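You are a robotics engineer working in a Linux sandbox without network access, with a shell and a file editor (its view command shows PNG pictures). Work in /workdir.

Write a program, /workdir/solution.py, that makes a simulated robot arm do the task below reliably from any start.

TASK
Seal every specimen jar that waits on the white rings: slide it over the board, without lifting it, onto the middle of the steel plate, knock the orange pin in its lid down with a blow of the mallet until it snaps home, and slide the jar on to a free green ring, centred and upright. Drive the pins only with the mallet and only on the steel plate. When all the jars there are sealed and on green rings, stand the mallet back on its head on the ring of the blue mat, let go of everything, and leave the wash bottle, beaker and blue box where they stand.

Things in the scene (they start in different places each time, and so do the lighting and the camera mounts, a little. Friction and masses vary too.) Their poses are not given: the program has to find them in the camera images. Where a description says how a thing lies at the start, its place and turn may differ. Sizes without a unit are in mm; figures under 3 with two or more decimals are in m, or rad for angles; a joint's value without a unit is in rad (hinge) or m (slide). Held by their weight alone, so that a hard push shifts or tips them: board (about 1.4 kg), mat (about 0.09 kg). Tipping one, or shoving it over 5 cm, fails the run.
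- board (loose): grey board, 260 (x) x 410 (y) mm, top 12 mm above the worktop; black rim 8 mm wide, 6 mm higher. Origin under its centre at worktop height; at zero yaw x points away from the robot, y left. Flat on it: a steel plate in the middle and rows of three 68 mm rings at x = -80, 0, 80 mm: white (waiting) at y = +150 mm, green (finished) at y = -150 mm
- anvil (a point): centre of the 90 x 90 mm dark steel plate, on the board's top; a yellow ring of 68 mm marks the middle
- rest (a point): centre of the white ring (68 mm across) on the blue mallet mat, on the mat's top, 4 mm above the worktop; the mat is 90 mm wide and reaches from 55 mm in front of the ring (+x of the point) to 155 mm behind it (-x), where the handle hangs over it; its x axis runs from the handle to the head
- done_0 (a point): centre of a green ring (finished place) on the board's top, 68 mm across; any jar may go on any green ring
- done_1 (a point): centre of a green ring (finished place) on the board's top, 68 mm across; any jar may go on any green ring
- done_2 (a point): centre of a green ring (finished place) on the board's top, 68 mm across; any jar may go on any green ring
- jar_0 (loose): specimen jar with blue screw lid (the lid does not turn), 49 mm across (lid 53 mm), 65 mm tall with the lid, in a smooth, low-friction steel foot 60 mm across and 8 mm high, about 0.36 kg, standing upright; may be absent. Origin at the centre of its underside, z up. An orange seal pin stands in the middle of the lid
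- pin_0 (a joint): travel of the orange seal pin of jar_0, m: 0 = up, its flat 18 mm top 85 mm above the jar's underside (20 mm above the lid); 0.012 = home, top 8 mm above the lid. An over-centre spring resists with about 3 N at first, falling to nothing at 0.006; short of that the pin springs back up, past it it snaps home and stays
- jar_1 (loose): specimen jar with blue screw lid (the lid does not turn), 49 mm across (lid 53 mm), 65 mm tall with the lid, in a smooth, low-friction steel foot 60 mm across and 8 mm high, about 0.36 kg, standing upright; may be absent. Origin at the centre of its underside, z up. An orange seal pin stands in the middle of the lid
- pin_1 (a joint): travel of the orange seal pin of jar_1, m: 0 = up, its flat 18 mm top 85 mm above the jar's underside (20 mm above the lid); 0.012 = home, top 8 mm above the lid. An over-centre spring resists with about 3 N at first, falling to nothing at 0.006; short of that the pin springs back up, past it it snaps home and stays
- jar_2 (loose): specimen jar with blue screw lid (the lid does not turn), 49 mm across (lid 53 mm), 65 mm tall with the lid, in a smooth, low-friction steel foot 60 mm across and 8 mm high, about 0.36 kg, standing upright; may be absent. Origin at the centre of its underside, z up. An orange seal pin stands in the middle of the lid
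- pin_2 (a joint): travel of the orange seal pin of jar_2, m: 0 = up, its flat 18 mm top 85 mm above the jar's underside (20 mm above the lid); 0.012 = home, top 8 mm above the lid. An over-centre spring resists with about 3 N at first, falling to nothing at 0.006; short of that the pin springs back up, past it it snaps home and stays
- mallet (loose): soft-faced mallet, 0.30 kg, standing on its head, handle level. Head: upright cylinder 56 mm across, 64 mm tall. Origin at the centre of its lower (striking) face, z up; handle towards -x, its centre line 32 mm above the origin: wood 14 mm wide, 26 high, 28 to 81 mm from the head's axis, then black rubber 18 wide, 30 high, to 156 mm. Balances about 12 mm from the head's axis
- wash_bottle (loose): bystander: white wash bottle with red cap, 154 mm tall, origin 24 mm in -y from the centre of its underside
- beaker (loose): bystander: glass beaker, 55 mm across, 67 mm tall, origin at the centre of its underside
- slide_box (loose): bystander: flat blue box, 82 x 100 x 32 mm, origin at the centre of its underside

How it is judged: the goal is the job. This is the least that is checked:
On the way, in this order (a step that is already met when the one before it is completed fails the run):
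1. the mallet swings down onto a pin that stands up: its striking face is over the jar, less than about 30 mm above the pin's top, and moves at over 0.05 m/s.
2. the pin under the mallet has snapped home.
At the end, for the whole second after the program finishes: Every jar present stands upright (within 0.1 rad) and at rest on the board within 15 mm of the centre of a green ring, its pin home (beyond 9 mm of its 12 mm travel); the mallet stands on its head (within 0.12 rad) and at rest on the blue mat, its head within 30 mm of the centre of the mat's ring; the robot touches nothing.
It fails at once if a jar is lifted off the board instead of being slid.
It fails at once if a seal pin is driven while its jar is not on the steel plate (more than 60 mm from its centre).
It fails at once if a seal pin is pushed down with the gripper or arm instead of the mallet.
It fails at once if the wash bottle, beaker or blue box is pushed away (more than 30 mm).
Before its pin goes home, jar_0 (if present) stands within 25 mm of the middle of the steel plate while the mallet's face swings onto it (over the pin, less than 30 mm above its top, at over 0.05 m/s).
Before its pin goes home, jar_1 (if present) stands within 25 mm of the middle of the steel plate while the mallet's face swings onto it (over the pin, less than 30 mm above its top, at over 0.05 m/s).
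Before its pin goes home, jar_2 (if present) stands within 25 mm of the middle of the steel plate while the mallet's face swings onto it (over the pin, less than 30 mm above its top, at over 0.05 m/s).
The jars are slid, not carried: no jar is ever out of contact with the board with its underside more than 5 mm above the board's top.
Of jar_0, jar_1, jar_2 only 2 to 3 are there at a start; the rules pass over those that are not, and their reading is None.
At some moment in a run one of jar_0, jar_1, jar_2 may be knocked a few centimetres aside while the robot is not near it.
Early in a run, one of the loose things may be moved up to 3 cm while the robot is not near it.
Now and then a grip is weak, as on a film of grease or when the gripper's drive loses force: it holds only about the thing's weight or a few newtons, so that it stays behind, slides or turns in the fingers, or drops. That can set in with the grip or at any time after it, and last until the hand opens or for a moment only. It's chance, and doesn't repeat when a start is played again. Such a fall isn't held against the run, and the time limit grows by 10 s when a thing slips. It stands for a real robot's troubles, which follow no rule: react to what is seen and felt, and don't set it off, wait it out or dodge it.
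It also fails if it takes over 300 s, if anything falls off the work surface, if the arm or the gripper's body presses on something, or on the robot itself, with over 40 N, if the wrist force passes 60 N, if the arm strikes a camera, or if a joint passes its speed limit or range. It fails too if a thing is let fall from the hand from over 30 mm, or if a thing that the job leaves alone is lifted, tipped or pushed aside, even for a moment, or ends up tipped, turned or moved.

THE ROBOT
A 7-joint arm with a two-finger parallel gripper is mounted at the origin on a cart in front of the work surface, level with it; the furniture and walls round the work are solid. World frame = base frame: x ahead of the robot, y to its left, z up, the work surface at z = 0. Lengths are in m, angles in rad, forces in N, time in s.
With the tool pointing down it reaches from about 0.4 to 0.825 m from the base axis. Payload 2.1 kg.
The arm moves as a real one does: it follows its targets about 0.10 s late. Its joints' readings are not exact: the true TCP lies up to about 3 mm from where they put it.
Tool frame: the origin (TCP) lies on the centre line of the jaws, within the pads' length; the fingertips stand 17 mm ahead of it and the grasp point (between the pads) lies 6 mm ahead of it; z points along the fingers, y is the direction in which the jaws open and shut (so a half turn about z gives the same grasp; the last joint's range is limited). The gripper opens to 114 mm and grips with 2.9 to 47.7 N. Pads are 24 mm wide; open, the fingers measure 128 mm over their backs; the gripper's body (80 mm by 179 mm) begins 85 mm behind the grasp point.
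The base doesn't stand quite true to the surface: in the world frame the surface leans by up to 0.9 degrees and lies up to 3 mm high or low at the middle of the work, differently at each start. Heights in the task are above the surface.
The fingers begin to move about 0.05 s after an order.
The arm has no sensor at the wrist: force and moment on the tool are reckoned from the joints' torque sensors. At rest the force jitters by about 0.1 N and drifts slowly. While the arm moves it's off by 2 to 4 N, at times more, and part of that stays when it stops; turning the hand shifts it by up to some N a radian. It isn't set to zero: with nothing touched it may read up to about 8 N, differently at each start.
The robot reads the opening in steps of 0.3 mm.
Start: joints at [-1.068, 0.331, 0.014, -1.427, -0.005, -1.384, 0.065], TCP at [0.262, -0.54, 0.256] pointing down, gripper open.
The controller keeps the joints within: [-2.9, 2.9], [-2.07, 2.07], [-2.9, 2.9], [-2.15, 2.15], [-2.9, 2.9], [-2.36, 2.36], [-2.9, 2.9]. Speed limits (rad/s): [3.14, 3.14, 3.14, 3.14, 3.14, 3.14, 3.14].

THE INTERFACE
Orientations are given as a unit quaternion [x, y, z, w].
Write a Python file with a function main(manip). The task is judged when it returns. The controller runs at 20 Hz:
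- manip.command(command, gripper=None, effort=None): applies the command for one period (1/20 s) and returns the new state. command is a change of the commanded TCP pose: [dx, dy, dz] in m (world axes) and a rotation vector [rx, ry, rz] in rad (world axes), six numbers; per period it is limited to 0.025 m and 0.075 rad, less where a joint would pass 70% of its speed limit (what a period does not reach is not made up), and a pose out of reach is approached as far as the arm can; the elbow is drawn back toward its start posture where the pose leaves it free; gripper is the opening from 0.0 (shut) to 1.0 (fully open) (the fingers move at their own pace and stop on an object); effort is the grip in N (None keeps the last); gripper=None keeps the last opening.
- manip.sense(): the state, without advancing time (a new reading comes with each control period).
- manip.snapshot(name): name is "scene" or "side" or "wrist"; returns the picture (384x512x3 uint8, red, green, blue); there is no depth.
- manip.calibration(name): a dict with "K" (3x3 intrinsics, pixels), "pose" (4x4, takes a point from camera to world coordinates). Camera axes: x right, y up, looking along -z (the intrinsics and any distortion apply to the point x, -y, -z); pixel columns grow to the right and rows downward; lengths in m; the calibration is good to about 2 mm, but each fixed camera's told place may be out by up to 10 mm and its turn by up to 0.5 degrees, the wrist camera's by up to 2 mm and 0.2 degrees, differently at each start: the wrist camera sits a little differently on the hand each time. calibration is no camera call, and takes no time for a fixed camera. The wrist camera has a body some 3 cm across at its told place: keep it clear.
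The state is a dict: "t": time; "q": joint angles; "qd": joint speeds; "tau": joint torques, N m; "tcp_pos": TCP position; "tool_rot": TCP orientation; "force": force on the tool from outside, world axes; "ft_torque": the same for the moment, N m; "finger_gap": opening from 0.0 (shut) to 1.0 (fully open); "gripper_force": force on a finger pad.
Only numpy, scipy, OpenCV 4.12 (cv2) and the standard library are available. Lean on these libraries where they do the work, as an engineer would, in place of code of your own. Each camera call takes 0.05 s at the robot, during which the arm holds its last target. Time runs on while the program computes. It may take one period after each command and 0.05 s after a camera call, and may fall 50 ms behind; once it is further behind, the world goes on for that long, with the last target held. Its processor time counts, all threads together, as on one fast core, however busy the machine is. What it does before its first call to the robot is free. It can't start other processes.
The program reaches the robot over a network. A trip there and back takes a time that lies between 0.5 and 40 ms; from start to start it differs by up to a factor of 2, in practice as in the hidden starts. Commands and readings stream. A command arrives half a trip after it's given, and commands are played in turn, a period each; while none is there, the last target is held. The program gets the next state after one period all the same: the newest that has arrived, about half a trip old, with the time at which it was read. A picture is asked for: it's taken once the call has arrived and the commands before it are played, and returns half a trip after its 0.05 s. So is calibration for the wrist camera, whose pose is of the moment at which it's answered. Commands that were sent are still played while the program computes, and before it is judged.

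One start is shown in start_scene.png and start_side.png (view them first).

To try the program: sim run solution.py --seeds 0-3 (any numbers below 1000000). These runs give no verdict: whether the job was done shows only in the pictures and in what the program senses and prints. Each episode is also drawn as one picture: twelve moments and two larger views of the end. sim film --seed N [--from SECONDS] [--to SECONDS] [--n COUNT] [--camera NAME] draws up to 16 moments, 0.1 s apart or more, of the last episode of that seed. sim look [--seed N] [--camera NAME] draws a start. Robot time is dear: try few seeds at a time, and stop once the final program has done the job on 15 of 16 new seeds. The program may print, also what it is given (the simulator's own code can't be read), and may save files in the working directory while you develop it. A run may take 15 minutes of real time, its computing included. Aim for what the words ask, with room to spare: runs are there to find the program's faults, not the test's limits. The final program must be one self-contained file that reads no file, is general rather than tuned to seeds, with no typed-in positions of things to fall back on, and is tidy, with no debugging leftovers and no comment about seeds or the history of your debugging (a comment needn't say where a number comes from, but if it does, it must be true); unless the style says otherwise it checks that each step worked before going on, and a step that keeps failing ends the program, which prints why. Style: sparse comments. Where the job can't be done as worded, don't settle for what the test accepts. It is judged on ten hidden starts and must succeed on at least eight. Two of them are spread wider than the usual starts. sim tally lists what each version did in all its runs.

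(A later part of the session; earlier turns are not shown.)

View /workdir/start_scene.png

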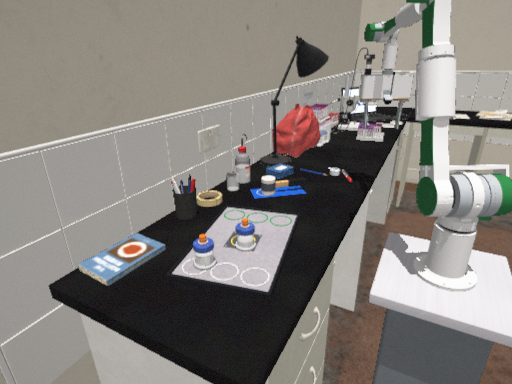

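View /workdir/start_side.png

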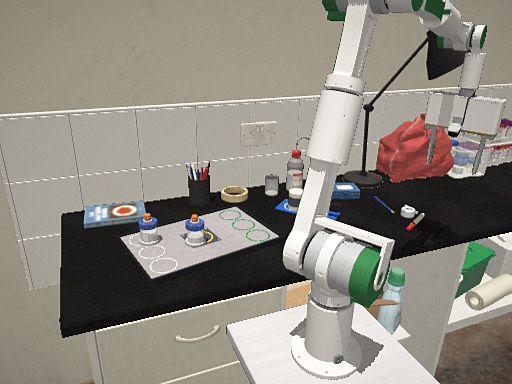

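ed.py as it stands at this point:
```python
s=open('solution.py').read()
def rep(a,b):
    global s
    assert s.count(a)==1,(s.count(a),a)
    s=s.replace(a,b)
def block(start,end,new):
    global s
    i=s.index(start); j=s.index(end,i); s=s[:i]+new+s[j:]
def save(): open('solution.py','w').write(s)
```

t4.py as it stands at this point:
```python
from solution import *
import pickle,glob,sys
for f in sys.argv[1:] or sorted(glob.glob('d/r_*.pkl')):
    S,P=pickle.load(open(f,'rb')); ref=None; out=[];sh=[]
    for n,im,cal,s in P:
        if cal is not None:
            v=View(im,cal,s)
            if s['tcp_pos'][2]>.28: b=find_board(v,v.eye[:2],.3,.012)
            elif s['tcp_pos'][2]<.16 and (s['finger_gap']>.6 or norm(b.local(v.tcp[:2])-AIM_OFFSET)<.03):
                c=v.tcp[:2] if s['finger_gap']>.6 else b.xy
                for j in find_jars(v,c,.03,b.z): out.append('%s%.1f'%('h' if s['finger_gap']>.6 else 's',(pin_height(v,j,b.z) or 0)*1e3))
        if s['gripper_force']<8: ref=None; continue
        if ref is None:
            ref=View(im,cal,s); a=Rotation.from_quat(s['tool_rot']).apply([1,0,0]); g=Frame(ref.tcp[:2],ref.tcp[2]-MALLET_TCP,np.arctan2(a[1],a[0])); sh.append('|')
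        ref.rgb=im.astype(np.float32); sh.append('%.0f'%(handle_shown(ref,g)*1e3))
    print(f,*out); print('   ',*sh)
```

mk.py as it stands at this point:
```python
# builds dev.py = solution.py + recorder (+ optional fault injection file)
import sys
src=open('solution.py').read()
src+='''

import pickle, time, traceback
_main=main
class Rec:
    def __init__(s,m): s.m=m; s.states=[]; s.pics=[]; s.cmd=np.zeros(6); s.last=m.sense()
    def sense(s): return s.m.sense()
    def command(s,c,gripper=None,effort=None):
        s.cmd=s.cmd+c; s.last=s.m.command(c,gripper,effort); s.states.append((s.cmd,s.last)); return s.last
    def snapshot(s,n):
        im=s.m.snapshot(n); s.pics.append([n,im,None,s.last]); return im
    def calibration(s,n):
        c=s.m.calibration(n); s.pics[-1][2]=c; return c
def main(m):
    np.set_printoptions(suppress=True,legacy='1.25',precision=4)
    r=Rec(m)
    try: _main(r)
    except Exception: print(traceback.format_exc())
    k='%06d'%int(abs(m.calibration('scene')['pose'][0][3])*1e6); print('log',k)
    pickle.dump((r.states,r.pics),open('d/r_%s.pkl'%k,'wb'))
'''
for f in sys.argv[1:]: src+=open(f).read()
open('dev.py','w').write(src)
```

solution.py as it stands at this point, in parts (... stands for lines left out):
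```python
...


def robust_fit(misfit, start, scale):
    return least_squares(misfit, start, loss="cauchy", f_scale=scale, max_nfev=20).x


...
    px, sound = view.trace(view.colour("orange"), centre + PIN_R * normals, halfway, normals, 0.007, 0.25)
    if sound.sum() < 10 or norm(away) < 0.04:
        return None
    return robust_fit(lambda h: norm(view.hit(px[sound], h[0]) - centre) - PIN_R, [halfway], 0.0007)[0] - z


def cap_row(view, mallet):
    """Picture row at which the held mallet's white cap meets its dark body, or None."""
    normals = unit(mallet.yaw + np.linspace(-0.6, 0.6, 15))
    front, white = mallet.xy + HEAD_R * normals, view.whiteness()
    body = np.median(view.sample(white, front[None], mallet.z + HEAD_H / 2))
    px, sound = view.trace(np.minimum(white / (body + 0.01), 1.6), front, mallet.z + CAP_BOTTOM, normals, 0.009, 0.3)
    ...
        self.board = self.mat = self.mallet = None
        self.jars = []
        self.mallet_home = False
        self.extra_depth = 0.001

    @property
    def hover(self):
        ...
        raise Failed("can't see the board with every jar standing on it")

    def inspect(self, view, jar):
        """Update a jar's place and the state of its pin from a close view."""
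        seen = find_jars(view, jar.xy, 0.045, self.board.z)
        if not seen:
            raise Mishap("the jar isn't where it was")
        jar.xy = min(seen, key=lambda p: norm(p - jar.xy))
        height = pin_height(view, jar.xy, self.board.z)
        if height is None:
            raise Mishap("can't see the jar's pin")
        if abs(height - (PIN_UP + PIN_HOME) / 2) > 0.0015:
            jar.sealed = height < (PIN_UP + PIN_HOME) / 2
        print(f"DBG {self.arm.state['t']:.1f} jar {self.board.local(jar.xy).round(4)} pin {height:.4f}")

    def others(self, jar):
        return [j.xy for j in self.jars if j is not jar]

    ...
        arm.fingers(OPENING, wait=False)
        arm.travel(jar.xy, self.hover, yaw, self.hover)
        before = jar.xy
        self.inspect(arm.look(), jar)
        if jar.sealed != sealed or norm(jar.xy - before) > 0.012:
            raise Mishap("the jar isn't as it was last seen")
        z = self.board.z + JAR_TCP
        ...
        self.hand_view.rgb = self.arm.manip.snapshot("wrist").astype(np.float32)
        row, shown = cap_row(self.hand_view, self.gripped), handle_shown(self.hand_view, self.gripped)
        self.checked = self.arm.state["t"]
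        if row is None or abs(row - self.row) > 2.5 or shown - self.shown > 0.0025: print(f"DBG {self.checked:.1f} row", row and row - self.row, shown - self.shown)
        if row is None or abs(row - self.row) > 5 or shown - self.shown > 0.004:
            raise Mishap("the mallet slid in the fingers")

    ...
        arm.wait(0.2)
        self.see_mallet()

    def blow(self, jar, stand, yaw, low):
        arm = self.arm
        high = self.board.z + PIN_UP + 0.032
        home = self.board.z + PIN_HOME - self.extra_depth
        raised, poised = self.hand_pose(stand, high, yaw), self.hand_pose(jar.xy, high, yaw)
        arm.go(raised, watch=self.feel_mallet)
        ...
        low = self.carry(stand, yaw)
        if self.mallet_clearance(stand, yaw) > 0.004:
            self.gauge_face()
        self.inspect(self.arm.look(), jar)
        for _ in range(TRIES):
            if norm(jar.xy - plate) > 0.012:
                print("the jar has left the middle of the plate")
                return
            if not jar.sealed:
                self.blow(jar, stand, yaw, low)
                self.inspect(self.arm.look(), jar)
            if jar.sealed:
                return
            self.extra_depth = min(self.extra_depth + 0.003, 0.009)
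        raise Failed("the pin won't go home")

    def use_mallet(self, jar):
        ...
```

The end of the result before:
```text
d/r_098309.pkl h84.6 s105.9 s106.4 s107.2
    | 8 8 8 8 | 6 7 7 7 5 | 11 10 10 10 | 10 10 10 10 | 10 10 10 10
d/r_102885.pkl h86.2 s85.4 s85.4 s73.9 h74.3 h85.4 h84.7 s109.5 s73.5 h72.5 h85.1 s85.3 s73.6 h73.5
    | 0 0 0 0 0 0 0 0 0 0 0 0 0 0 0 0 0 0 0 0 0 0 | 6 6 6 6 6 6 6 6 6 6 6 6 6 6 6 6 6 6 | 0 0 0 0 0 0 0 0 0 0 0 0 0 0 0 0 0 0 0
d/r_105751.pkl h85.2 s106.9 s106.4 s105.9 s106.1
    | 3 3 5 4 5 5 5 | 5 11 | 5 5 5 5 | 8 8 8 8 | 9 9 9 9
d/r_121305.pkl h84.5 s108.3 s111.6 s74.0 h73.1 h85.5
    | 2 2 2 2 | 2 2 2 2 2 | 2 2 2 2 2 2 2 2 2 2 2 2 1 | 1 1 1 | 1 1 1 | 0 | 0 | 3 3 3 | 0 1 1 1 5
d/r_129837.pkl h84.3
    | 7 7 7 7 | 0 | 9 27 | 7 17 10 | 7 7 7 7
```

```bash
cd /workdir; python3 - <<'E'
from ed import *
block("    return robust_fit(lambda h:","\n\n\ndef cap_row",'''    reach = ((view.hit(px, halfway) - view.eye[:2]) * normals).sum(1)
    heights = view.eye[2] - (view.eye[2] - halfway) * (normals @ away + PIN_R) / reach
    return np.median(heights[sound]) - z''')
rep('''    return least_squares(misfit, start, loss="cauchy", f_scale=scale, max_nfev=20).x''','''    for loss in ("soft_l1", "cauchy"):
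        start = least_squares(misfit, start, loss=loss, f_scale=scale, max_nfev=25).x
    return start''')
save()
E
python3 t4.py | grep pkl; python3 mk.py; cat > run.sh <<'E'
#!/bin/bash
sim run ${2:-dev.py} --seeds $1 2>&1 | sed -E 's/Frame\(xy=array//g; s/array//g; s/([0-9]\.[0-9]{4})[0-9]+/\1/g' > last.txt; cat last.txt >> all.txt
E
chmod +x run.sh; ./run.sh 0-2,4; cut -c1-170 last.txt
```

```text
d/r_098309.pkl h84.3 s84.7 s84.8 s84.9
d/r_102885.pkl h86.2 s85.3 s85.3 s73.8 h74.2 h85.5 h84.8 s85.0 s73.2 h72.4 h85.1 s85.3 s73.6 h73.5
d/r_105751.pkl h85.1 s84.8 s84.7 s84.6 s84.7
d/r_121305.pkl h84.3 s85.4 s85.6 s74.0 h73.0 h81.7
d/r_129837.pkl h84.2
seed 0: ran (110.57 s, 1.73 s of it while the program computed)
  peaks (forces smoothed over 0.04 s; joint_speed as a share of its limit): {'wrist_N': 10.86, 'joint_speed': 0.32}
  printed:
    DBG 4.2 ([ 0.5294, -0.0807]), z=0.0143, yaw=-0.2102) [(([-0.0248,  0.0495]), False), (([0.0723, 0.1501]), False)]
      4.2 s: slide to the plate
    DBG 5.7 jar [-0.0228  0.0497] pin 0.0848
    DBG 10.4 ([ 0.5303, -0.0795]), z=0.0152, yaw=-0.2084) [(([-0.0009, -0.0014]), False), (([0.0723, 0.1495]), False)]
     10.4 s: strike
    DBG 12.4 mallet ([ 0.4671, -0.3911]), z=0.0028, yaw=0.1538) mat ([ 0.4629, -0.3932]), z=0.0028, yaw=0.0099)
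    DBG 14.6 gap 0.0560 row 198.1818 shown 0.0053
    DBG carry via [-0.035 -0.186] clear 0.024
    DBG 15.8 row 0.3652 0.0026
    DBG 16.1 row 0.4196 0.0026
    DBG 17.8 row 0.6754 0.0026
    DBG touch: face error 0.0023 mat z true 0.0051 seen 0.0028 flat 0.0072
    DBG 19.6 jar [-0.0013 -0.0018] pin 0.0848
    DBG 21.2 row 0.6262 0.0026
    DBG 23.6 row 0.6938 0.0026
    DBG 23.6 jar [-0.0014 -0.0019] pin 0.0731
    DBG carry via [-0.037 -0.188] clear 0.024
    DBG 23.9 row 0.7573 0.0026
    DBG 24.2 row 0.5993 0.0026
    DBG 25.1 row 0.0449 0.0026
    DBG 25.4 row 0.1299 0.0026
    DBG 29.5 mallet ([ 0.4625, -0.3936]), z=0.0034, yaw=0.0099) mat ([ 0.4634, -0.392 ]), z=0.0034, yaw=0.0121)
    DBG 31.7 ([ 0.5303, -0.0794]), z=0.0149, yaw=-0.2080) [(([-0.0008, -0.0015]), True), (([0.0723, 0.1494]), False)]
     31.7 s: slide to a green ring
    DBG 33.2 jar [ 0.0001 -0.0012] pin 0.0737
    DBG 39.6 ([ 0.5299, -0.0797]), z=0.0146, yaw=-0.2088) [(([ 0.0791, -0.1477]), True), (([0.0722, 0.1499]), False)]
     39.6 s: slide to the plate
    DBG 41.4 jar [0.0742 0.1486] pin 0.0847
    DBG 47.8 ([ 0.5301, -0.0795]), z=0.0159, yaw=-0.2087) [(([ 0.0789, -0.1478]), True), (([-0.0003, -0.0017]), False)]
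     47.8 s: strike
    DBG 49.9 mallet ([ 0.462 , -0.3945]), z=0.0029, yaw=0.0057) mat ([ 0.4628, -0.3929]), z=0.0029, yaw=0.0099)
    DBG 52.0 gap 0.0560 row 199.5380 shown 0.0053
    DBG carry via [-0.037 -0.189] clear 0.024
    DBG touch: face error 0.0029 mat z true 0.0058 seen 0.0030 flat 0.0079
     58.7 s: the jar isn't where it was
    DBG 60.7 ([ 0.5305, -0.0801]), z=0.0148, yaw=-0.2099) [(([ 0.0789, -0.1476]), True), (([-0.058 ,  0.0335]), False)]
     60.7 s: return the mallet
    DBG 62.1 mallet ([ 0.4476, -0.119 ]), z=0.0148, yaw=-0.2006) mat ([ 0.4628, -0.3929]), z=0.0029, yaw=0.0099)
    DBG 64.0 gap 0.0560 row 199.1717 shown 0.008
    DBG carry via [-0.037 -0.188] clear 0.025
    DBG 70.3 mallet ([ 0.4621, -0.3933]), z=0.0029, yaw=0.0052) mat ([ 0.4631, -0.3918]), z=0.0029, yaw=0.0109)
    DBG 72.5 ([ 0.5305, -0.0797]), z=0.0144, yaw=-0.2090) [(([ 0.079 , -0.1474]), True), (([-0.058 ,  0.0335]), False)]
     72.5 s: slide to the plate
    DBG 74.5 jar [-0.0569  0.0318] pin 0.0847
    DBG 80.1 ([ 0.5304, -0.0798]), z=0.0148, yaw=-0.2092) [(([ 0.0784, -0.1461]), True), (([-0.0007,  0.0026]), False)]
     80.1 s: strike
    DBG 82.2 mallet ([ 0.4617, -0.3942]), z=0.0018, yaw=0.0033) mat ([ 0.4627, -0.3928]), z=0.0018, yaw=0.0105)
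    DBG 84.4 gap 0.0560 row 199.9750 shown 0.004
    DBG carry via [-0.037 -0.188] clear 0.027
    DBG 86.8 row 0.1483 0.003
    DBG 87.1 row 0.2630 0.0026
    DBG 87.6 row 0.3220 0.003
    DBG 88.7 row -0.2282 0.003
    DBG touch: face error 0.0029 mat z true 0.0048 seen 0.0019 flat 0.0069
    DBG 89.4 row 0.0562 0.003
    DBG 89.4 jar [-0.001   0.0013] pin 0.0847
    DBG 90.2 row 0.3492 0.003
    DBG 91.0 row 0.3156 0.0033
    DBG 93.4 row 0.0498 0.0026
    DBG 93.4 jar [-0.0011  0.0011] pin 0.0729
    DBG carry via [-0.037 -0.188] clear 0.026
    DBG 93.7 row 0.3065 0.003
    DBG 94.0 row 0.1205 0.0026
    DBG 99.3 mallet ([ 0.4625, -0.3933]), z=0.0043, yaw=0.0111) mat ([ 0.4634, -0.3922]), z=0.0043, yaw=0.0109)
    DBG 101.5 ([ 0.5305, -0.0796]), z=0.0147, yaw=-0.2089) [(([ 0.0788, -0.1476]), True), (([-0.0009,  0.0024]), True)]
    101.5 s: slide to a green ring
    DBG 102.9 jar [0.0004 0.0018] pin 0.0736
    DBG 109.1 ([ 0.5304, -0.0798]), z=0.0149, yaw=-0.2091) [(([ 0.0789, -0.1476]), True), (([-0.0015, -0.1473]), True)]
    done: 2 jars sealed and on green rings, mallet on its ring
    log 105751
seed 1: ran (88.63 s, 1.42 s of it while the program computed)
  peaks (forces smoothed over 0.04 s; joint_speed as a share of its limit): {'wrist_N': 10.65, 'joint_speed': 0.34}
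  printed:
    DBG 4.4 ([0.5534, 0.0439]), z=0.0135, yaw=-0.3452) [(([-0.0213,  0.0475]), False), (([0.0583, 0.0965]), False)]
      4.4 s: slide to the plate
    DBG 5.9 jar [-0.0202  0.0481] pin 0.0840
    DBG 10.5 ([0.5547, 0.0448]), z=0.0145, yaw=-0.3450) [(([ 0.0009, -0.0013]), False), (([0.058 , 0.0963]), False)]
     10.5 s: strike
    DBG 12.9 mallet ([ 0.5945, -0.3335]), z=0.0044, yaw=-0.0197) mat ([ 0.5811, -0.344 ]), z=0.0044, yaw=-0.0342)
    DBG 15.0 gap 0.0560 row 200.3085 shown 0.007
    DBG carry via [ 0.047 -0.199] clear 0.026
    DBG touch: face error 0.0012 mat z true 0.0056 seen 0.0044 flat 0.0065
    DBG 20.6 jar [ 0.0004 -0.0028] pin 0.0860
    DBG 24.6 jar [ 0.0007 -0.0031] pin 0.0742
    DBG carry via [ 0.042 -0.206] clear 0.024
    DBG 31.1 mallet ([ 0.5812, -0.3424]), z=0.0053, yaw=-0.0269) mat ([ 0.5809, -0.3439]), z=0.0053, yaw=-0.0295)
    DBG 33.6 ([0.5543, 0.0448]), z=0.0142, yaw=-0.3451) [(([ 0.0009, -0.0013]), True), (([0.0579, 0.0961]), False)]
     33.6 s: slide to a green ring
    DBG 35.1 jar [ 0.002 -0.001] pin 0.0731
    DBG 41.6 ([0.5545, 0.0444]), z=0.0143, yaw=-0.3451) [(([ 0.0782, -0.1443]), True), (([0.0578, 0.0965]), False)]
     41.6 s: slide to the plate
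    DBG 43.2 jar [0.0602 0.0975] pin 0.0809
    DBG 49.2 ([0.5544, 0.0444]), z=0.0142, yaw=-0.3459) [(([ 0.0783, -0.1441]), True), (([-0.0488,  0.0372]), False)]
     49.2 s: slide to the plate
    DBG 51.1 jar [-0.0482  0.0366] pin 0.0853
    DBG 56.3 ([0.5545, 0.0446]), z=0.0148, yaw=-0.3448) [(([ 0.0783, -0.1458]), True), (([-0.0002, -0.0006]), False)]
     56.3 s: strike
    DBG 58.6 mallet ([ 0.5812, -0.3426]), z=0.0053, yaw=-0.0263) mat ([ 0.5808, -0.3441]), z=0.0053, yaw=-0.0311)
    DBG 60.8 gap 0.0560 row 200.6530 shown 0.0060
    DBG carry via [ 0.02 -0.22] clear 0.022
    DBG touch: face error 0.0007 mat z true 0.0060 seen 0.0053 flat 0.0069
    DBG 66.4 jar [-0.0006 -0.0022] pin 0.0858
    DBG 70.3 jar [-0.0007 -0.0025] pin 0.0745
    DBG carry via [ 0.02 -0.22] clear 0.022
    DBG 76.9 mallet ([ 0.5805, -0.3425]), z=0.0055, yaw=-0.0300) mat ([ 0.5811, -0.3439]), z=0.0055, yaw=-0.0304)
    DBG 79.3 ([0.5543, 0.0448]), z=0.0146, yaw=-0.3452) [(([ 0.0785, -0.1458]), True), (([ 0.0007, -0.0039]), True)]
     79.3 s: slide to a green ring
    DBG 80.8 jar [ 0.0013 -0.0003] pin 0.0734
    DBG 87.1 ([0.5543, 0.0446]), z=0.0140, yaw=-0.3449) [(([ 0.0785, -0.1458]), True), (([ 0.0026, -0.1449]), True)]
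    done: 2 jars sealed and on green rings, mallet on its ring
    log 129837
seed 2: ran (79.19 s, 1.27 s of it while the program computed)
  peaks (forces smoothed over 0.04 s; joint_speed as a share of its limit): {'wrist_N': 16.12, 'joint_speed': 0.32}
  printed:
    DBG 4.3 ([0.485 , 0.0317]), z=0.0109, yaw=0.1346) [(([0.0114, 0.0486]), False), (([0.0591, 0.148 ]), False)]
      4.3 s: slide to the plate
    DBG 5.9 jar [0.012  0.0493] pin 0.0845
    DBG 10.5 ([0.4847, 0.0323]), z=0.0118, yaw=0.1353) [(([ 0.0011, -0.0033]), False), (([0.059 , 0.1478]), False)]
     10.5 s: strike
    DBG 12.7 mallet ([ 0.524 , -0.3061]), z=-0.0021, yaw=0.4270) mat ([ 0.516 , -0.3049]), z=-0.0021, yaw=0.4234)
    DBG 14.8 gap 0.0560 row 197.3304 shown 0.008
    DBG carry via [-0.039 -0.198] clear 0.025
    DBG touch: face error 0.0037 mat z true 0.0015 seen -0.0022 flat 0.0039
    DBG 20.0 jar [ 0.0019 -0.0039] pin 0.0850
    DBG 24.0 jar [ 0.0016 -0.0041] pin 0.0733
    DBG carry via [-0.044 -0.197] clear 0.026
    DBG 30.0 mallet ([ 0.5142, -0.3054]), z=-0.0036, yaw=0.4449) mat ([ 0.5159, -0.3042]), z=-0.0036, yaw=0.4259)
    DBG 32.2 ([0.485 , 0.0318]), z=0.0115, yaw=0.1343) [(([ 0.0008, -0.0033]), True), (([0.059 , 0.1478]), False)]
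     32.2 s: slide to a green ring
    DBG 33.7 jar [ 0.003  -0.0031] pin 0.0731
    DBG 40.2 ([0.4843, 0.0316]), z=0.0113, yaw=0.1349) [(([ 0.0788, -0.1487]), True), (([0.0593, 0.1479]), False)]
     40.2 s: slide to the plate
    DBG 42.0 jar [0.0604 0.1486] pin 0.0839
    DBG 48.2 ([0.4847, 0.0326]), z=0.0119, yaw=0.1361) [(([ 0.0787, -0.1487]), True), (([ 0.0007, -0.003 ]), False)]
     48.2 s: strike
    DBG 50.4 mallet ([ 0.5143, -0.3062]), z=-0.0028, yaw=0.4473) mat ([ 0.516 , -0.3051]), z=-0.0028, yaw=0.4234)
    DBG 52.5 gap 0.0560 row 198.3338 shown 0.007
    DBG carry via [-0.044 -0.197] clear 0.024
    DBG touch: face error 0.0044 mat z true 0.0016 seen -0.0028 flat 0.0040
    DBG 57.8 jar [ 0.0004 -0.0035] pin 0.0849
    DBG 61.7 jar [ 0.0003 -0.0036] pin 0.0734
    DBG carry via [-0.044 -0.197] clear 0.024
    DBG 67.7 mallet ([ 0.5153, -0.3052]), z=-0.0029, yaw=0.4360) mat ([ 0.516 , -0.3042]), z=-0.0029, yaw=0.4244)
    DBG 70.0 ([0.4849, 0.0318]), z=0.0113, yaw=0.1348) [(([ 0.0788, -0.1487]), True), (([-0.0202,  0.0318]), True)]
     70.0 s: slide to a green ring
    DBG 71.4 jar [-0.0192  0.0323] pin 0.0738
    DBG 77.7 ([0.4848, 0.0318]), z=0.0117, yaw=0.1348) [(([ 0.0789, -0.1486]), True), (([-0.0004, -0.1484]), True)]
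    done: 2 jars sealed and on green rings, mallet on its ring
    log 098309
seed 4: ran (111.56 s, 1.81 s of it while the program computed)
  peaks (forces smoothed over 0.04 s; joint_speed as a share of its limit): {'wrist_N': 15.55, 'joint_speed': 0.35}
  printed:
    DBG 4.3 ([0.505 , 0.0644]), z=0.0143, yaw=0.2232) [(([-0.0043,  0.031 ]), False), (([0.0785, 0.079 ]), False), (([-0.0004,  0.1341]), False)]
      4.3 s: slide to the plate
    DBG 5.9 jar [-0.0037  0.0324] pin 0.0822
    DBG 10.3 ([0.5054, 0.0657]), z=0.0156, yaw=0.2248) [(([ 0.0007, -0.004 ]), False), (([0.0782, 0.0789]), False), (([-0.0007,  0.1337]), False)]
     10.3 s: strike
    DBG 12.4 mallet ([ 0.4487, -0.2544]), z=0.0075, yaw=0.4925) mat ([ 0.4547, -0.2509]), z=0.0075, yaw=0.4969)
    DBG 14.5 gap 0.0560 row 199.2736 shown 0.0013
    DBG carry via [-0.099 -0.177] clear 0.024
    DBG touch: face error 0.0009 mat z true 0.0085 seen 0.0076 flat 0.0077
    DBG 19.3 jar [-0.0001 -0.0039] pin 0.0857
    DBG 23.2 jar [-0.0002 -0.004 ] pin 0.0742
    DBG carry via [-0.096 -0.176] clear 0.024
    DBG 28.8 mallet ([ 0.4533, -0.2515]), z=0.0070, yaw=0.4986) mat ([ 0.4541, -0.2514]), z=0.0070, yaw=0.4953)
    DBG 30.9 ([0.5054, 0.0646]), z=0.0155, yaw=0.2228) [(([ 0.0007, -0.0041]), True), (([0.0782, 0.0788]), False), (([-0.0007,  0.1335]), False)]
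     30.9 s: slide to a green ring
    DBG 32.5 jar [ 0.002  -0.0003] pin 0.0731
    DBG 38.7 ([0.5055, 0.0646]), z=0.0149, yaw=0.2238) [(([ 0.0789, -0.1502]), True), (([0.0784, 0.079 ]), False), (([-0.0004,  0.134 ]), False)]
     38.7 s: slide to the plate
    DBG 40.5 jar [0.08   0.0788] pin 0.0813
    DBG 46.2 ([0.5055, 0.0658]), z=0.0158, yaw=0.2254) [(([ 0.0788, -0.1503]), True), (([-0.0002, -0.0027]), False), (([-0.0004,  0.1338]), False)]
     46.2 s: strike
    DBG 48.2 mallet ([ 0.454, -0.251]), z=0.0079, yaw=0.4978) mat ([ 0.455 , -0.2509]), z=0.0079, yaw=0.4963)
    DBG 50.3 gap 0.0560 row 199.3835 shown 0.0013
    DBG carry via [-0.096 -0.176] clear 0.024
    DBG touch: face error 0.0007 mat z true 0.0086 seen 0.0079 flat 0.0078
    DBG 55.1 jar [-0.0014 -0.0043] pin 0.0858
    DBG 59.0 jar [-0.0011 -0.0044] pin 0.0743
    DBG carry via [-0.096 -0.176] clear 0.022
    DBG 64.6 mallet ([ 0.4539, -0.2515]), z=0.0073, yaw=0.4956) mat ([ 0.4542, -0.2515]), z=0.0073, yaw=0.4947)
    DBG 66.7 ([0.5051, 0.0646]), z=0.0158, yaw=0.2241) [(([ 0.0786, -0.1498]), True), (([-0.0002, -0.0027]), True), (([-0.0004,  0.1336]), False)]
     66.7 s: slide to a green ring
    DBG 68.2 jar [ 0.0016 -0.0011] pin 0.0736
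    DBG 74.3 ([0.5054, 0.0646]), z=0.0153, yaw=0.2233) [(([ 0.0791, -0.1501]), True), (([-0.002 , -0.1496]), True), (([-0.0005,  0.134 ]), False)]
     74.3 s: slide to the plate
    DBG 76.0 jar [0.0007 0.1346] pin 0.0814
    DBG 81.6 ([0.5055, 0.0659]), z=0.0162, yaw=0.2260) [(([ 0.0787, -0.1502]), True), (([-0.0018, -0.1495]), True), (([-0.0006, -0.0022]), False)]
     81.6 s: strike
    DBG 83.6 mallet ([ 0.4542, -0.251 ]), z=0.0065, yaw=0.4978) mat ([ 0.4545, -0.2509]), z=0.0065, yaw=0.4958)
    DBG 85.8 gap 0.0560 row 199.4474 shown 0.0006
    DBG carry via [-0.097 -0.176] clear 0.023
    DBG touch: face error 0.0024 mat z true 0.0090 seen 0.0066 flat 0.0082
    DBG 90.6 jar [-0.0018 -0.0042] pin 0.0858
    DBG 94.5 jar [-0.0016 -0.0043] pin 0.0743
    DBG carry via [-0.097 -0.176] clear 0.022
    DBG 100.1 mallet ([ 0.454, -0.251]), z=0.0079, yaw=0.4925) mat ([ 0.4543, -0.2514]), z=0.0079, yaw=0.4949)
    DBG 102.2 ([0.5052, 0.0647]), z=0.0160, yaw=0.2245) [(([ 0.0785, -0.1501]), True), (([-0.0019, -0.1495]), True), (([-0.0006, -0.0025]), True)]
    102.2 s: slide to a green ring
    DBG 103.7 jar [ 0.0008 -0.002 ] pin 0.0741
    DBG 110.0 ([0.5056, 0.0645]), z=0.0149, yaw=0.2225) [(([ 0.0789, -0.15  ]), True), (([-0.0019, -0.1498]), True), (([-0.0839, -0.1485]), True)]
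    done: 3 jars sealed and on green rings, mallet on its ring
    log 121305
seed 0 drawn, picture: /workdir/pics/film_26_0.png
seed 1 drawn, picture: /workdir/pics/film_26_1.png
seed 2 drawn, picture: /workdir/pics/film_26_2.png
seed 4 drawn, picture: /workdir/pics/film_26_4.png
4 run
```

View /workdir/pics/film_26_4.png

```bash
cd /workdir; python3 - <<'E'
from ed import *
rep('''        self.inspect(self.arm.look(), jar)
        for _ in range(TRIES):
            if norm(jar.xy - plate) > 0.012:
''','''        for blows in range(TRIES):
            if not self.inspect(self.arm.look(), jar) or norm(jar.xy - plate) > 0.012:
''')
block("            if not jar.sealed:\n                self.blow","        raise Failed(\"the pin",'''            if jar.sealed:
                return
            self.blow(jar, stand, yaw, low, 0.001 + 0.002 * blows)
''')
rep("def blow(self, jar, stand, yaw, low):","def blow(self, jar, stand, yaw, low, overshoot):")
rep("PIN_HOME - self.extra_depth","PIN_HOME - overshoot")
rep("        self.extra_depth = 0.001\n","")
rep('''from a close view."""''','''from a close view; False if it isn't there."""''')
rep('''            raise Mishap("the jar isn't where it was")''',"            return False")
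rep('''            raise Mishap("can't see the jar's pin")''',"            return False")
rep('''pin {height:.4f}")
''','''pin {height:.4f}")
        return True
''')
rep('''        self.inspect(arm.look(), jar)
        if jar.sealed != sealed or''','''        if not self.inspect(arm.look(), jar) or jar.sealed != sealed or''')
rep("abs(row - self.row) > 2.5 or shown - self.shown > 0.0025","abs(row - self.row) > 3 or shown - self.shown > 0.0035")
rep("shown - self.shown > 0.004:","shown - self.shown > 0.0055:")
save()
E
cat > inj1.py <<'E'

TRIES=12
_Rec=Rec; _job={}
_ji=Job.__init__
def _init(self,m): _ji(self,m); _job['j']=self
Job.__init__=_init
class Rec(_Rec):
    plan=PLAN; left=0; armed=True
    def command(s,c,gripper=None,effort=None):
        j=_job.get('j'); st=s.last
        if gripper is not None and gripper>0: s.left=0; s.armed=True
        if s.left:
            s.left-=1
            if s.left==0: gripper,effort=0,3.0
        elif s.armed and s.plan and st['gripper_force']>10 and abs(st['finger_gap']*114-56)<2 and gripper is None:
            p=st['tcp_pos']; ob=j.off_board(p[:2]); h=p[2]-j.board.z-MALLET_TCP; d=norm(p[:2]-j.board.xy); k=s.plan[0]
            aloft=h>0.012
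            if (k[0]=='rim' and aloft and abs(ob-k[1])<.006 and (k[2]>0)==(j.off_board(j.trail[0][:2])>0)) or (k[0]=='h' and h>k[1]) or (k[0]=='d' and d<k[1] and h>k[2]) or (k[0]=='down' and d>.08 and c[2]<-.003 and k[1]-.01<h<k[1]):
                print('INJECT',k,round(st['t'],1)); s.plan.pop(0); s.left=5; s.armed=False; gripper=57.2/114
        return _Rec.command(s,c,gripper,effort)
E
(echo "PLAN=[('rim',.07,1),('rim',.045,1),('rim',.03,1),('rim',.01,1),('h',.11),('down',.07),('rim',-.04,-1),('rim',-.01,-1),('d',.012,.1)]"; cat inj1.py) > i.py; python3 mk.py i.py; ./run.sh 5-6; grep -v "DBG.*\(carry\|touch\| jar \)" last.txt | cut -c1-150
```

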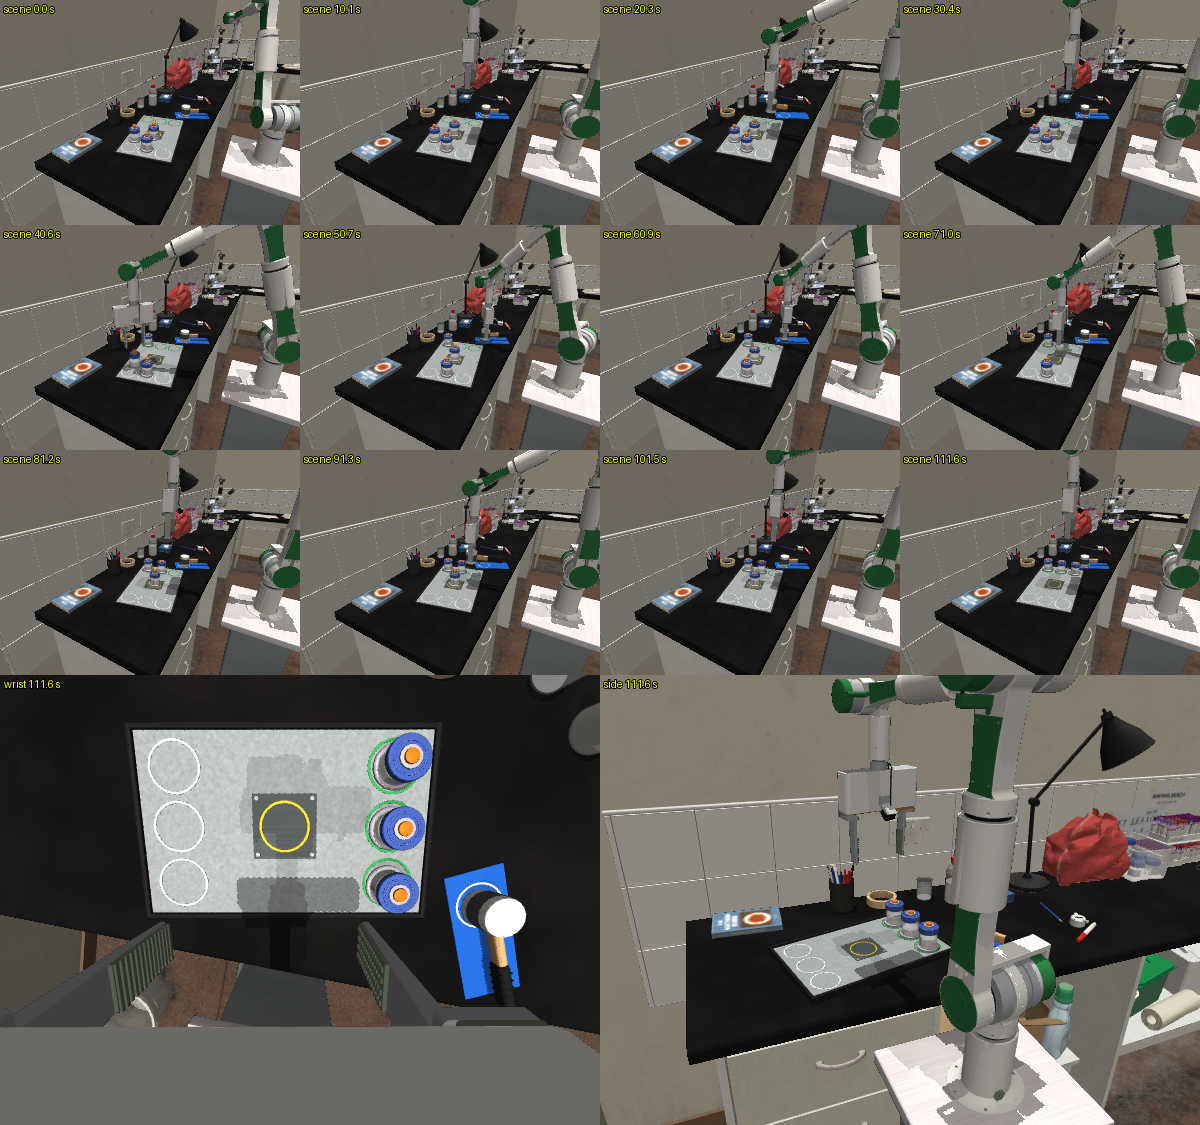

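```text
seed 5: stopped at 190.68 s: the program stopped with an error, or used up its computing time (190.68 s, 2.2 s of it while the program computed)
  peaks (forces smoothed over 0.04 s; joint_speed as a share of its limit): {'wrist_N': 13.2, 'joint_speed': 0.41}
  printed:
    DBG 4.2 ([ 0.5104, -0.0092]), z=0.0097, yaw=0.0471) [(([-0.0317,  0.0451]), False), (([-0.0049,  0.1339]), False), (([0.0866, 0.156 ]), False)]
      4.2 s: slide to the plate
    DBG 10.6 ([ 0.5101, -0.0089]), z=0.0106, yaw=0.0477) [(([ 0.0007, -0.0028]), False), (([-0.0045,  0.1339]), False), (([0.0865, 0.1554]), False)]
     10.6 s: strike
    DBG 12.9 mallet ([ 0.5333, -0.4064]), z=-0.0045, yaw=-0.1164) mat ([ 0.5252, -0.4004]), z=-0.0045, yaw=0.0262)
    DBG 15.0 gap 0.0560 row 198.3670 shown 0.0
    INJECT ('rim', 0.07, 1) 16.8
    DBG 17.1 row -7.6477 0.004
     18.6 s: the mallet slid in the fingers
    DBG 20.9 ([ 0.5104, -0.0077]), z=0.0103, yaw=0.0475) [(([ 0.0007, -0.0031]), False), (([-0.0048,  0.1334]), False), (([0.0864, 0.1553]), False)]
     20.9 s: strike
    DBG 22.8 mallet ([ 0.4976, -0.2609]), z=-0.0034, yaw=-0.0932) mat ([ 0.5252, -0.4004]), z=-0.0045, yaw=0.0262)
    DBG 24.8 gap 0.0560 row 197.7726 shown 0.0036
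    INJECT ('rim', 0.045, 1) 25.7
    DBG 26.0 row -4.0144 0.0050
    DBG 26.3 row -5.0797 0.0056
     28.0 s: the mallet slid in the fingers
    DBG 30.2 ([ 0.5108, -0.012 ]), z=0.0103, yaw=0.0531) [(([ 0.0006, -0.0027]), False), (([-0.0048,  0.1331]), False), (([0.0864, 0.1554]), False)]
     30.2 s: strike
    DBG 31.9 mallet ([ 0.4854, -0.1899]), z=0.0103, yaw=-0.3025) mat ([ 0.5252, -0.4004]), z=-0.0045, yaw=0.0262)
    DBG 33.9 gap 0.0560 row 198.1827 shown 0.002
    DBG 48.0 mallet ([ 0.524 , -0.4019]), z=-0.0028, yaw=0.0471) mat ([ 0.5257, -0.3997]), z=-0.0028, yaw=0.0303)
    DBG 50.3 ([ 0.5106, -0.0121]), z=0.0101, yaw=0.0532) [(([ 0.0007, -0.0029]), True), (([-0.0049,  0.1332]), False), (([0.0865, 0.1554]), False)]
     50.3 s: slide to a green ring
    DBG 58.2 ([ 0.5105, -0.0123]), z=0.0101, yaw=0.0532) [(([ 0.0792, -0.1498]), True), (([-0.0049,  0.1337]), False), (([0.0864, 0.1557]), False)]
     58.2 s: slide to the plate
    DBG 65.4 ([ 0.5109, -0.0125]), z=0.0102, yaw=0.0522) [(([ 0.0791, -0.1499]), True), (([ 0.0112, -0.0359]), False), (([0.0862, 0.1559]), False)]
     65.4 s: slide to the plate
    DBG 71.9 ([ 0.5107, -0.0119]), z=0.0111, yaw=0.0539) [(([ 0.0791, -0.15  ]), True), (([-0.0005, -0.0022]), False), (([0.0864, 0.1551]), False)]
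     71.9 s: strike
    DBG 74.2 mallet ([ 0.5237, -0.4025]), z=-0.0034, yaw=0.0441) mat ([ 0.5251, -0.4003]), z=-0.0034, yaw=0.0293)
    DBG 76.3 gap 0.0560 row 199.3476 shown 0.0
    INJECT ('rim', 0.03, 1) 78.4
    DBG 78.7 row -7.5463 0.008
     81.9 s: the mallet slid in the fingers
    DBG 84.3 ([ 0.5134, -0.0497]), z=0.0096, yaw=0.1216) [(([ 0.079 , -0.1497]), True), (([-0.0007,  0.0005]), False), (([0.0869, 0.1558]), False)]
     84.3 s: strike
    DBG 86.2 mallet ([ 0.4898, -0.2259]), z=0.0096, yaw=0.1230) mat ([ 0.5251, -0.4003]), z=-0.0034, yaw=0.0293)
    DBG 88.1 gap 0.0560 row 196.6213 shown 0.004
    DBG 101.8 mallet ([ 0.5258, -0.4008]), z=-0.0041, yaw=-0.0042) mat ([ 0.5254, -0.3995]), z=-0.0041, yaw=0.0303)
    DBG 104.0 ([ 0.5136, -0.0495]), z=0.0103, yaw=0.1213) [(([ 0.0789, -0.15  ]), True), (([-0.0005, -0.0022]), True), (([0.0865, 0.1551]), False)]
    104.0 s: slide to a green ring
    DBG 111.6 ([ 0.5131, -0.0498]), z=0.0101, yaw=0.1202) [(([ 0.0789, -0.1497]), True), (([-0.0008, -0.1492]), True), (([0.0863, 0.1557]), False)]
    111.6 s: slide to the plate
    DBG 119.8 ([ 0.5133, -0.0495]), z=0.0111, yaw=0.1190) [(([ 0.0788, -0.1498]), True), (([-0.0007, -0.1495]), True), (([ 0.0011, -0.0021]), False)]
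    119.8 s: strike
    DBG 122.0 mallet ([ 0.5255, -0.4017]), z=-0.0035, yaw=-0.0065) mat ([ 0.5251, -0.4004]), z=-0.0035, yaw=0.0279)
    DBG 124.1 gap 0.0560 row 199.0556 shown 0.0
    INJECT ('rim', 0.01, 1) 126.0
    DBG 126.2 row -7.0755 0.0043
    129.5 s: the mallet slid in the fingers
    DBG 132.0 ([ 0.5133, -0.0494]), z=0.0110, yaw=0.1192) [(([ 0.0789, -0.1496]), True), (([-0.0007, -0.1495]), True), (([ 0.0011, -0.002 ]), False)]
    132.0 s: strike
    DBG 133.9 mallet ([ 0.4809, -0.312 ]), z=-0.0034, yaw=-0.0749) mat ([ 0.5251, -0.4004]), z=-0.0035, yaw=0.0279)
    DBG 135.9 gap 0.0560 row 197.4956 shown 0.0033
    INJECT ('h', 0.11) 141.0
    142.5 s: the mallet fell from the fingers
    DBG 144.1 ([ 0.5134, -0.0499]), z=0.0105, yaw=0.1191) [(([ 0.0789, -0.1498]), True), (([-0.0007, -0.1494]), True), (([0.0034, 0.0007]), False)]
    144.1 s: strike
    DBG 145.5 mallet ([ 0.4296, -0.1076]), z=0.0105, yaw=-0.0854) mat ([ 0.5251, -0.4004]), z=-0.0035, yaw=0.0279)
    DBG 147.4 gap 0.0560 row 201.2129 shown 0.0
    INJECT ('down', 0.07) 153.9
    DBG 154.6 row None 0.0033
    156.2 s: the mallet slid in the fingers
    DBG 158.2 ([ 0.5137, -0.0495]), z=0.0105, yaw=0.1207) [(([ 0.0791, -0.1498]), True), (([-0.0007, -0.1492]), True), (([0.0034, 0.0009]), False)]
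    158.2 s: strike
    DBG 159.7 mallet ([ 0.4527, -0.1117]), z=0.0105, yaw=0.1920) mat ([ 0.5251, -0.4004]), z=-0.0035, yaw=0.0279)
    DBG 161.6 gap 0.0560 row 196.5204 shown 0.0023
    INJECT ('rim', -0.04, -1) 165.1
    DBG 165.4 row -3.2565 0.013
    168.5 s: the mallet slid in the fingersTraceback (most recent call last):
      File "/workdir/dev.py", line 852, in main
        pickle.dump((r.states,r.pics),open('d/r_%s.pkl'%k,'wb'))
        ~~~~~~~~~~~^^^^^^^^^^^^^^^^^^^^^^^^^^^^^^^^^^^^^^^^^^^^^
    OSError: [Errno 27] File too large
    
    DBG 170.5 ([ 0.5136, -0.0495]), z=0.0104, yaw=0.1207) [(([ 0.079 , -0.1498]), True), (([-0.0008, -0.1494]), True), (([0.0034, 0.0008]), True)]
    170.5 s: return the mallet
    DBG 171.9 mallet ([ 0.4444, -0.1302]), z=0.0104, yaw=0.0102) mat ([ 0.5251, -0.4004]), z=-0.0035, yaw=0.0279)
    DBG 173.8 gap 0.0560 row 196.9145 shown 0.0026
    INJECT ('rim', -0.01, -1) 175.5
    DBG 175.9 row -3.9248 0.0046
    DBG 180.6 mallet ([ 0.5282, -0.4021]), z=-0.0031, yaw=0.0429) mat ([ 0.5256, -0.3996]), z=-0.0031, yaw=0.0294)
    DBG 182.8 ([ 0.5134, -0.0496]), z=0.0100, yaw=0.1197) [(([ 0.079 , -0.1499]), True), (([-0.0007, -0.1495]), True), (([0.0035, 0.0008]), True)]
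    182.8 s: slide to a green ring
    DBG 190.6 ([ 0.5135, -0.0498]), z=0.0107, yaw=0.1196) [(([ 0.0789, -0.1497]), True), (([-0.0007, -0.149 ]), True), (([-0.0825, -0.1463]), True)]
    done: 3 jars sealed and on green rings, mallet on its ring
    log 114570
seed 6: stopped at 223.90 s: the program stopped with an error, or used up its computing time (223.9 s, 2.69 s of it while the program computed)
  peaks (forces smoothed over 0.04 s; joint_speed as a share of its limit): {'wrist_N': 15.9, 'joint_speed': 0.33}
  printed:
    DBG 4.5 ([0.498 , 0.0892]), z=0.0168, yaw=0.0567) [(([0.0217, 0.0735]), False), (([-0.0494,  0.1378]), False), (([0.0749, 0.1552]), False)]
      4.5 s: slide to the plate
    DBG 11.0 ([0.499 , 0.0897]), z=0.0183, yaw=0.0554) [(([ 0.001 , -0.0022]), False), (([-0.0496,  0.137 ]), False), (([0.0743, 0.1549]), False)]
     11.0 s: strike
    DBG 13.2 mallet ([ 0.5878, -0.2781]), z=0.0086, yaw=-0.3917) mat ([ 0.5848, -0.2835]), z=0.0086, yaw=-0.2769)
    DBG 15.3 gap 0.0560 row 199.9677 shown 0.0046
    INJECT ('rim', 0.07, 1) 16.9
    DBG 17.1 row -6.3307 0.0040
     17.9 s: the mallet slid in the fingers
    DBG 20.3 ([0.4982, 0.0894]), z=0.0179, yaw=0.0559) [(([ 0.0012, -0.0022]), False), (([-0.0494,  0.1371]), False), (([0.0744, 0.1547]), False)]
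     20.3 s: strike
    DBG 22.2 mallet ([ 0.5255, -0.1665]), z=0.0055, yaw=-0.2259) mat ([ 0.5848, -0.2835]), z=0.0086, yaw=-0.2769)
    DBG 24.2 gap 0.0560 row 198.9153 shown 0.009
    INJECT ('rim', 0.045, 1) 25.2
    DBG 25.4 row -5.6783 0.004
     27.8 s: the mallet slid in the fingers
    DBG 30.2 ([0.498 , 0.0894]), z=0.0170, yaw=0.0568) [(([0.0167, 0.0537]), False), (([-0.0494,  0.1376]), False), (([0.0748, 0.1553]), False)]
     30.2 s: return the mallet
    DBG 32.1 mallet ([ 0.5226, -0.1585]), z=0.0049, yaw=-0.3406) mat ([ 0.5848, -0.2835]), z=0.0086, yaw=-0.2769)
    DBG 34.1 gap 0.0560 row 199.6763 shown 0.0086
    DBG 39.4 mallet ([ 0.5838, -0.2846]), z=0.0078, yaw=-0.2877) mat ([ 0.5844, -0.2837]), z=0.0078, yaw=-0.2766)
    DBG 41.8 ([0.4981, 0.0892]), z=0.0171, yaw=0.0563) [(([0.0167, 0.0536]), False), (([-0.0493,  0.1366]), False), (([0.0748, 0.1552]), False)]
     41.8 s: slide to the plate
    DBG 48.2 ([0.4984, 0.0899]), z=0.0183, yaw=0.0561) [(([ 0.0013, -0.0023]), False), (([-0.0496,  0.1371]), False), (([0.0745, 0.1547]), False)]
     48.2 s: strike
    DBG 50.5 mallet ([ 0.5842, -0.2847]), z=0.0087, yaw=-0.2869) mat ([ 0.5845, -0.2839]), z=0.0087, yaw=-0.2770)
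    DBG 52.6 gap 0.0560 row 200.2295 shown 0.0046
    INJECT ('rim', 0.03, 1) 54.7
    DBG 55.0 row -3.1783 0.0053
    DBG 55.3 row -0.7691 0.0059
     57.0 s: the mallet slid in the fingers
    DBG 59.2 ([0.4984, 0.0895]), z=0.0184, yaw=0.0552) [(([ 0.0012, -0.0023]), False), (([-0.0494,  0.1368]), False), (([0.0744, 0.1547]), False)]
     59.2 s: strike
    DBG 60.8 mallet ([ 0.4673, -0.0581]), z=0.0184, yaw=-0.0892) mat ([ 0.5845, -0.2839]), z=0.0087, yaw=-0.2770)
    DBG 62.7 gap 0.0560 row 197.9801 shown 0.0060
    DBG 76.6 mallet ([ 0.5854, -0.2852]), z=0.0082, yaw=-0.2775) mat ([ 0.5844, -0.2839]), z=0.0082, yaw=-0.2770)
    DBG 79.0 ([0.4982, 0.0895]), z=0.0179, yaw=0.0559) [(([ 0.0014, -0.0021]), True), (([-0.0494,  0.1372]), False), (([0.0746, 0.1547]), False)]
     79.0 s: slide to a green ring
    DBG 87.0 ([0.4984, 0.0893]), z=0.0178, yaw=0.0561) [(([ 0.079 , -0.1485]), True), (([-0.0495,  0.1375]), False), (([0.0745, 0.1551]), False)]
     87.0 s: slide to the plate
    DBG 94.5 ([0.4983, 0.0902]), z=0.0188, yaw=0.0580) [(([ 0.0789, -0.1488]), True), (([-0.0009, -0.001 ]), False), (([0.0746, 0.1544]), False)]
     94.5 s: strike
    DBG 96.8 mallet ([ 0.5859, -0.2853]), z=0.0093, yaw=-0.2757) mat ([ 0.5847, -0.284 ]), z=0.0093, yaw=-0.2766)
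    DBG 98.9 gap 0.0560 row 200.1880 shown 0.0053
    INJECT ('rim', 0.01, 1) 101.1
    DBG 101.3 row -5.5980 0.007
    104.6 s: the mallet slid in the fingers
    DBG 107.0 ([0.4958, 0.057 ]), z=0.0179, yaw=0.0213) [(([ 0.079 , -0.1481]), True), (([-0.0001,  0.0013]), False), (([0.0751, 0.155 ]), False)]
    107.0 s: strike
    DBG 110.2 mallet ([ 0.4973, -0.1172]), z=0.0179, yaw=-0.8602) mat ([ 0.5847, -0.284 ]), z=0.0093, yaw=-0.2766)
    DBG 113.0 gap 0.0560 row 197.9400 shown 0.0060
    INJECT ('h', 0.11) 117.7
    119.2 s: the mallet fell from the fingers
    DBG 120.7 ([0.4963, 0.0569]), z=0.0183, yaw=0.0190) [(([ 0.0791, -0.1483]), True), (([0.0027, 0.0031]), False), (([0.0745, 0.1549]), False)]
    120.7 s: strike
    DBG 122.2 mallet ([0.4318, 0.0081]), z=0.0183, yaw=-0.1975) mat ([ 0.5847, -0.284 ]), z=0.0093, yaw=-0.2766)
    DBG 124.1 gap 0.0560 row 200.8616 shown 0.0046
    INJECT ('down', 0.07) 130.6
    DBG 131.2 row -8.3478 0.0106
    132.9 s: the mallet slid in the fingers
    DBG 134.8 ([0.4962, 0.057 ]), z=0.0184, yaw=0.0192) [(([ 0.0791, -0.1483]), True), (([0.0028, 0.003 ]), False), (([0.0743, 0.155 ]), False)]
    134.8 s: strike
    DBG 136.3 mallet ([0.4323, 0.0002]), z=0.0184, yaw=-0.0116) mat ([ 0.5847, -0.284 ]), z=0.0093, yaw=-0.2766)
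    DBG 138.2 gap 0.0560 row 201.1331 shown 0.0043
    INJECT ('rim', -0.04, -1) 142.3
    DBG 142.6 row 12.3194 -0.0016
    145.6 s: the mallet slid in the fingers
    DBG 147.7 ([0.4961, 0.0567]), z=0.0183, yaw=0.0183) [(([ 0.0791, -0.1485]), True), (([0.0028, 0.0029]), True), (([0.0744, 0.1549]), False)]
    147.7 s: return the mallet
    DBG 149.3 mallet ([ 0.4635, -0.0931]), z=0.0183, yaw=-0.6429) mat ([ 0.5847, -0.284 ]), z=0.0093, yaw=-0.2766)
    DBG 151.5 gap 0.0560 row 200.2872 shown 0.007
    INJECT ('rim', -0.01, -1) 152.6
    DBG 153.2 row 7.0838 -0.007
    153.9 s: the mallet slid in the fingers
    DBG 156.3 ([0.4959, 0.0565]), z=0.0178, yaw=0.0184)Traceback (most recent call last):
      File "/workdir/dev.py", line 852, in main
        pickle.dump((r.states,r.pics),open('d/r_%s.pkl'%k,'wb'))
        ~~~~~~~~~~~^^^^^^^^^^^^^^^^^^^^^^^^^^^^^^^^^^^^^^^^^^^^^
    OSError: [Errno 27] File too large
     [(([ 0.0789, -0.1485]), True), (([0.0029, 0.003 ]), True), (([0.0745, 0.155 ]), False)]
    156.3 s: return the mallet
    DBG 158.2 mallet ([ 0.5101, -0.1853]), z=0.0056, yaw=-0.7415) mat ([ 0.5847, -0.284 ]), z=0.0093, yaw=-0.2766)
    DBG 160.3 gap 0.0574 row 201.2250 shown 0.007
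    DBG 165.6 mallet ([ 0.5874, -0.2872]), z=0.0087, yaw=-0.3042) mat ([ 0.5845, -0.2839]), z=0.0087, yaw=-0.2754)
    DBG 167.8 ([0.4959, 0.0566]), z=0.0180, yaw=0.0186) [(([ 0.0789, -0.1484]), True), (([0.0028, 0.003 ]), True), (([0.0743, 0.1549]), False)]
    167.8 s: slide to a green ring
    DBG 175.3 ([0.496 , 0.0565]), z=0.0182, yaw=0.0185) [(([ 0.0791, -0.1483]), True), (([-0.0035, -0.1504]), True), (([0.0743, 0.1551]), False)]
    175.3 s: slide to the plate
    DBG 183.4 ([0.496 , 0.0587]), z=0.0195, yaw=0.0220) [(([ 0.0789, -0.1486]), True), (([-0.0035, -0.1505]), True), (([ 0.0007, -0.0043]), False)]
    183.4 s: strike
    DBG 185.6 mallet ([ 0.5876, -0.2872]), z=0.0089, yaw=-0.3064) mat ([ 0.5847, -0.2841]), z=0.0089, yaw=-0.2758)
    DBG 187.8 gap 0.0560 row 200.1916 shown 0.0053
    INJECT ('d', 0.012, 0.1) 194.8
    DBG 195.0 row -3.0289 0.0023
    196.4 s: the mallet fell from the fingers
    DBG 198.2 ([0.4961, 0.0581]), z=0.0193, yaw=0.0207) [(([ 0.0789, -0.1484]), True), (([-0.0037, -0.1503]), True), (([ 0.0007, -0.0039]), False)]
    198.2 s: strike
    DBG 200.9 mallet ([0.4074, 0.0722]), z=0.0193, yaw=0.0985) mat ([ 0.5847, -0.2841]), z=0.0089, yaw=-0.2758)
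    DBG 203.6 gap 0.0560 row 199.6979 shown 0.0053
    DBG 213.7 mallet ([ 0.5851, -0.2834]), z=0.0089, yaw=-0.2736) mat ([ 0.5848, -0.2834]), z=0.0089, yaw=-0.2751)
    DBG 215.9 ([0.4959, 0.0566]), z=0.0190, yaw=0.0184) [(([ 0.0789, -0.1486]), True), (([-0.0035, -0.1504]), True), (([ 0.0011, -0.0037]), True)]
    215.9 s: slide to a green ring
    DBG 223.8 ([0.496 , 0.0564]), z=0.0184, yaw=0.0176) [(([ 0.0792, -0.148 ]), True), (([-0.0034, -0.1502]), True), (([-0.0826, -0.1493]), True)]
    done: 3 jars sealed and on green rings, mallet on its ring
    log 130041
seed 5 drawn, picture: /workdir/pics/film_28_5.png
seed 6 drawn, picture: /workdir/pics/film_28_6.png
2 run
```

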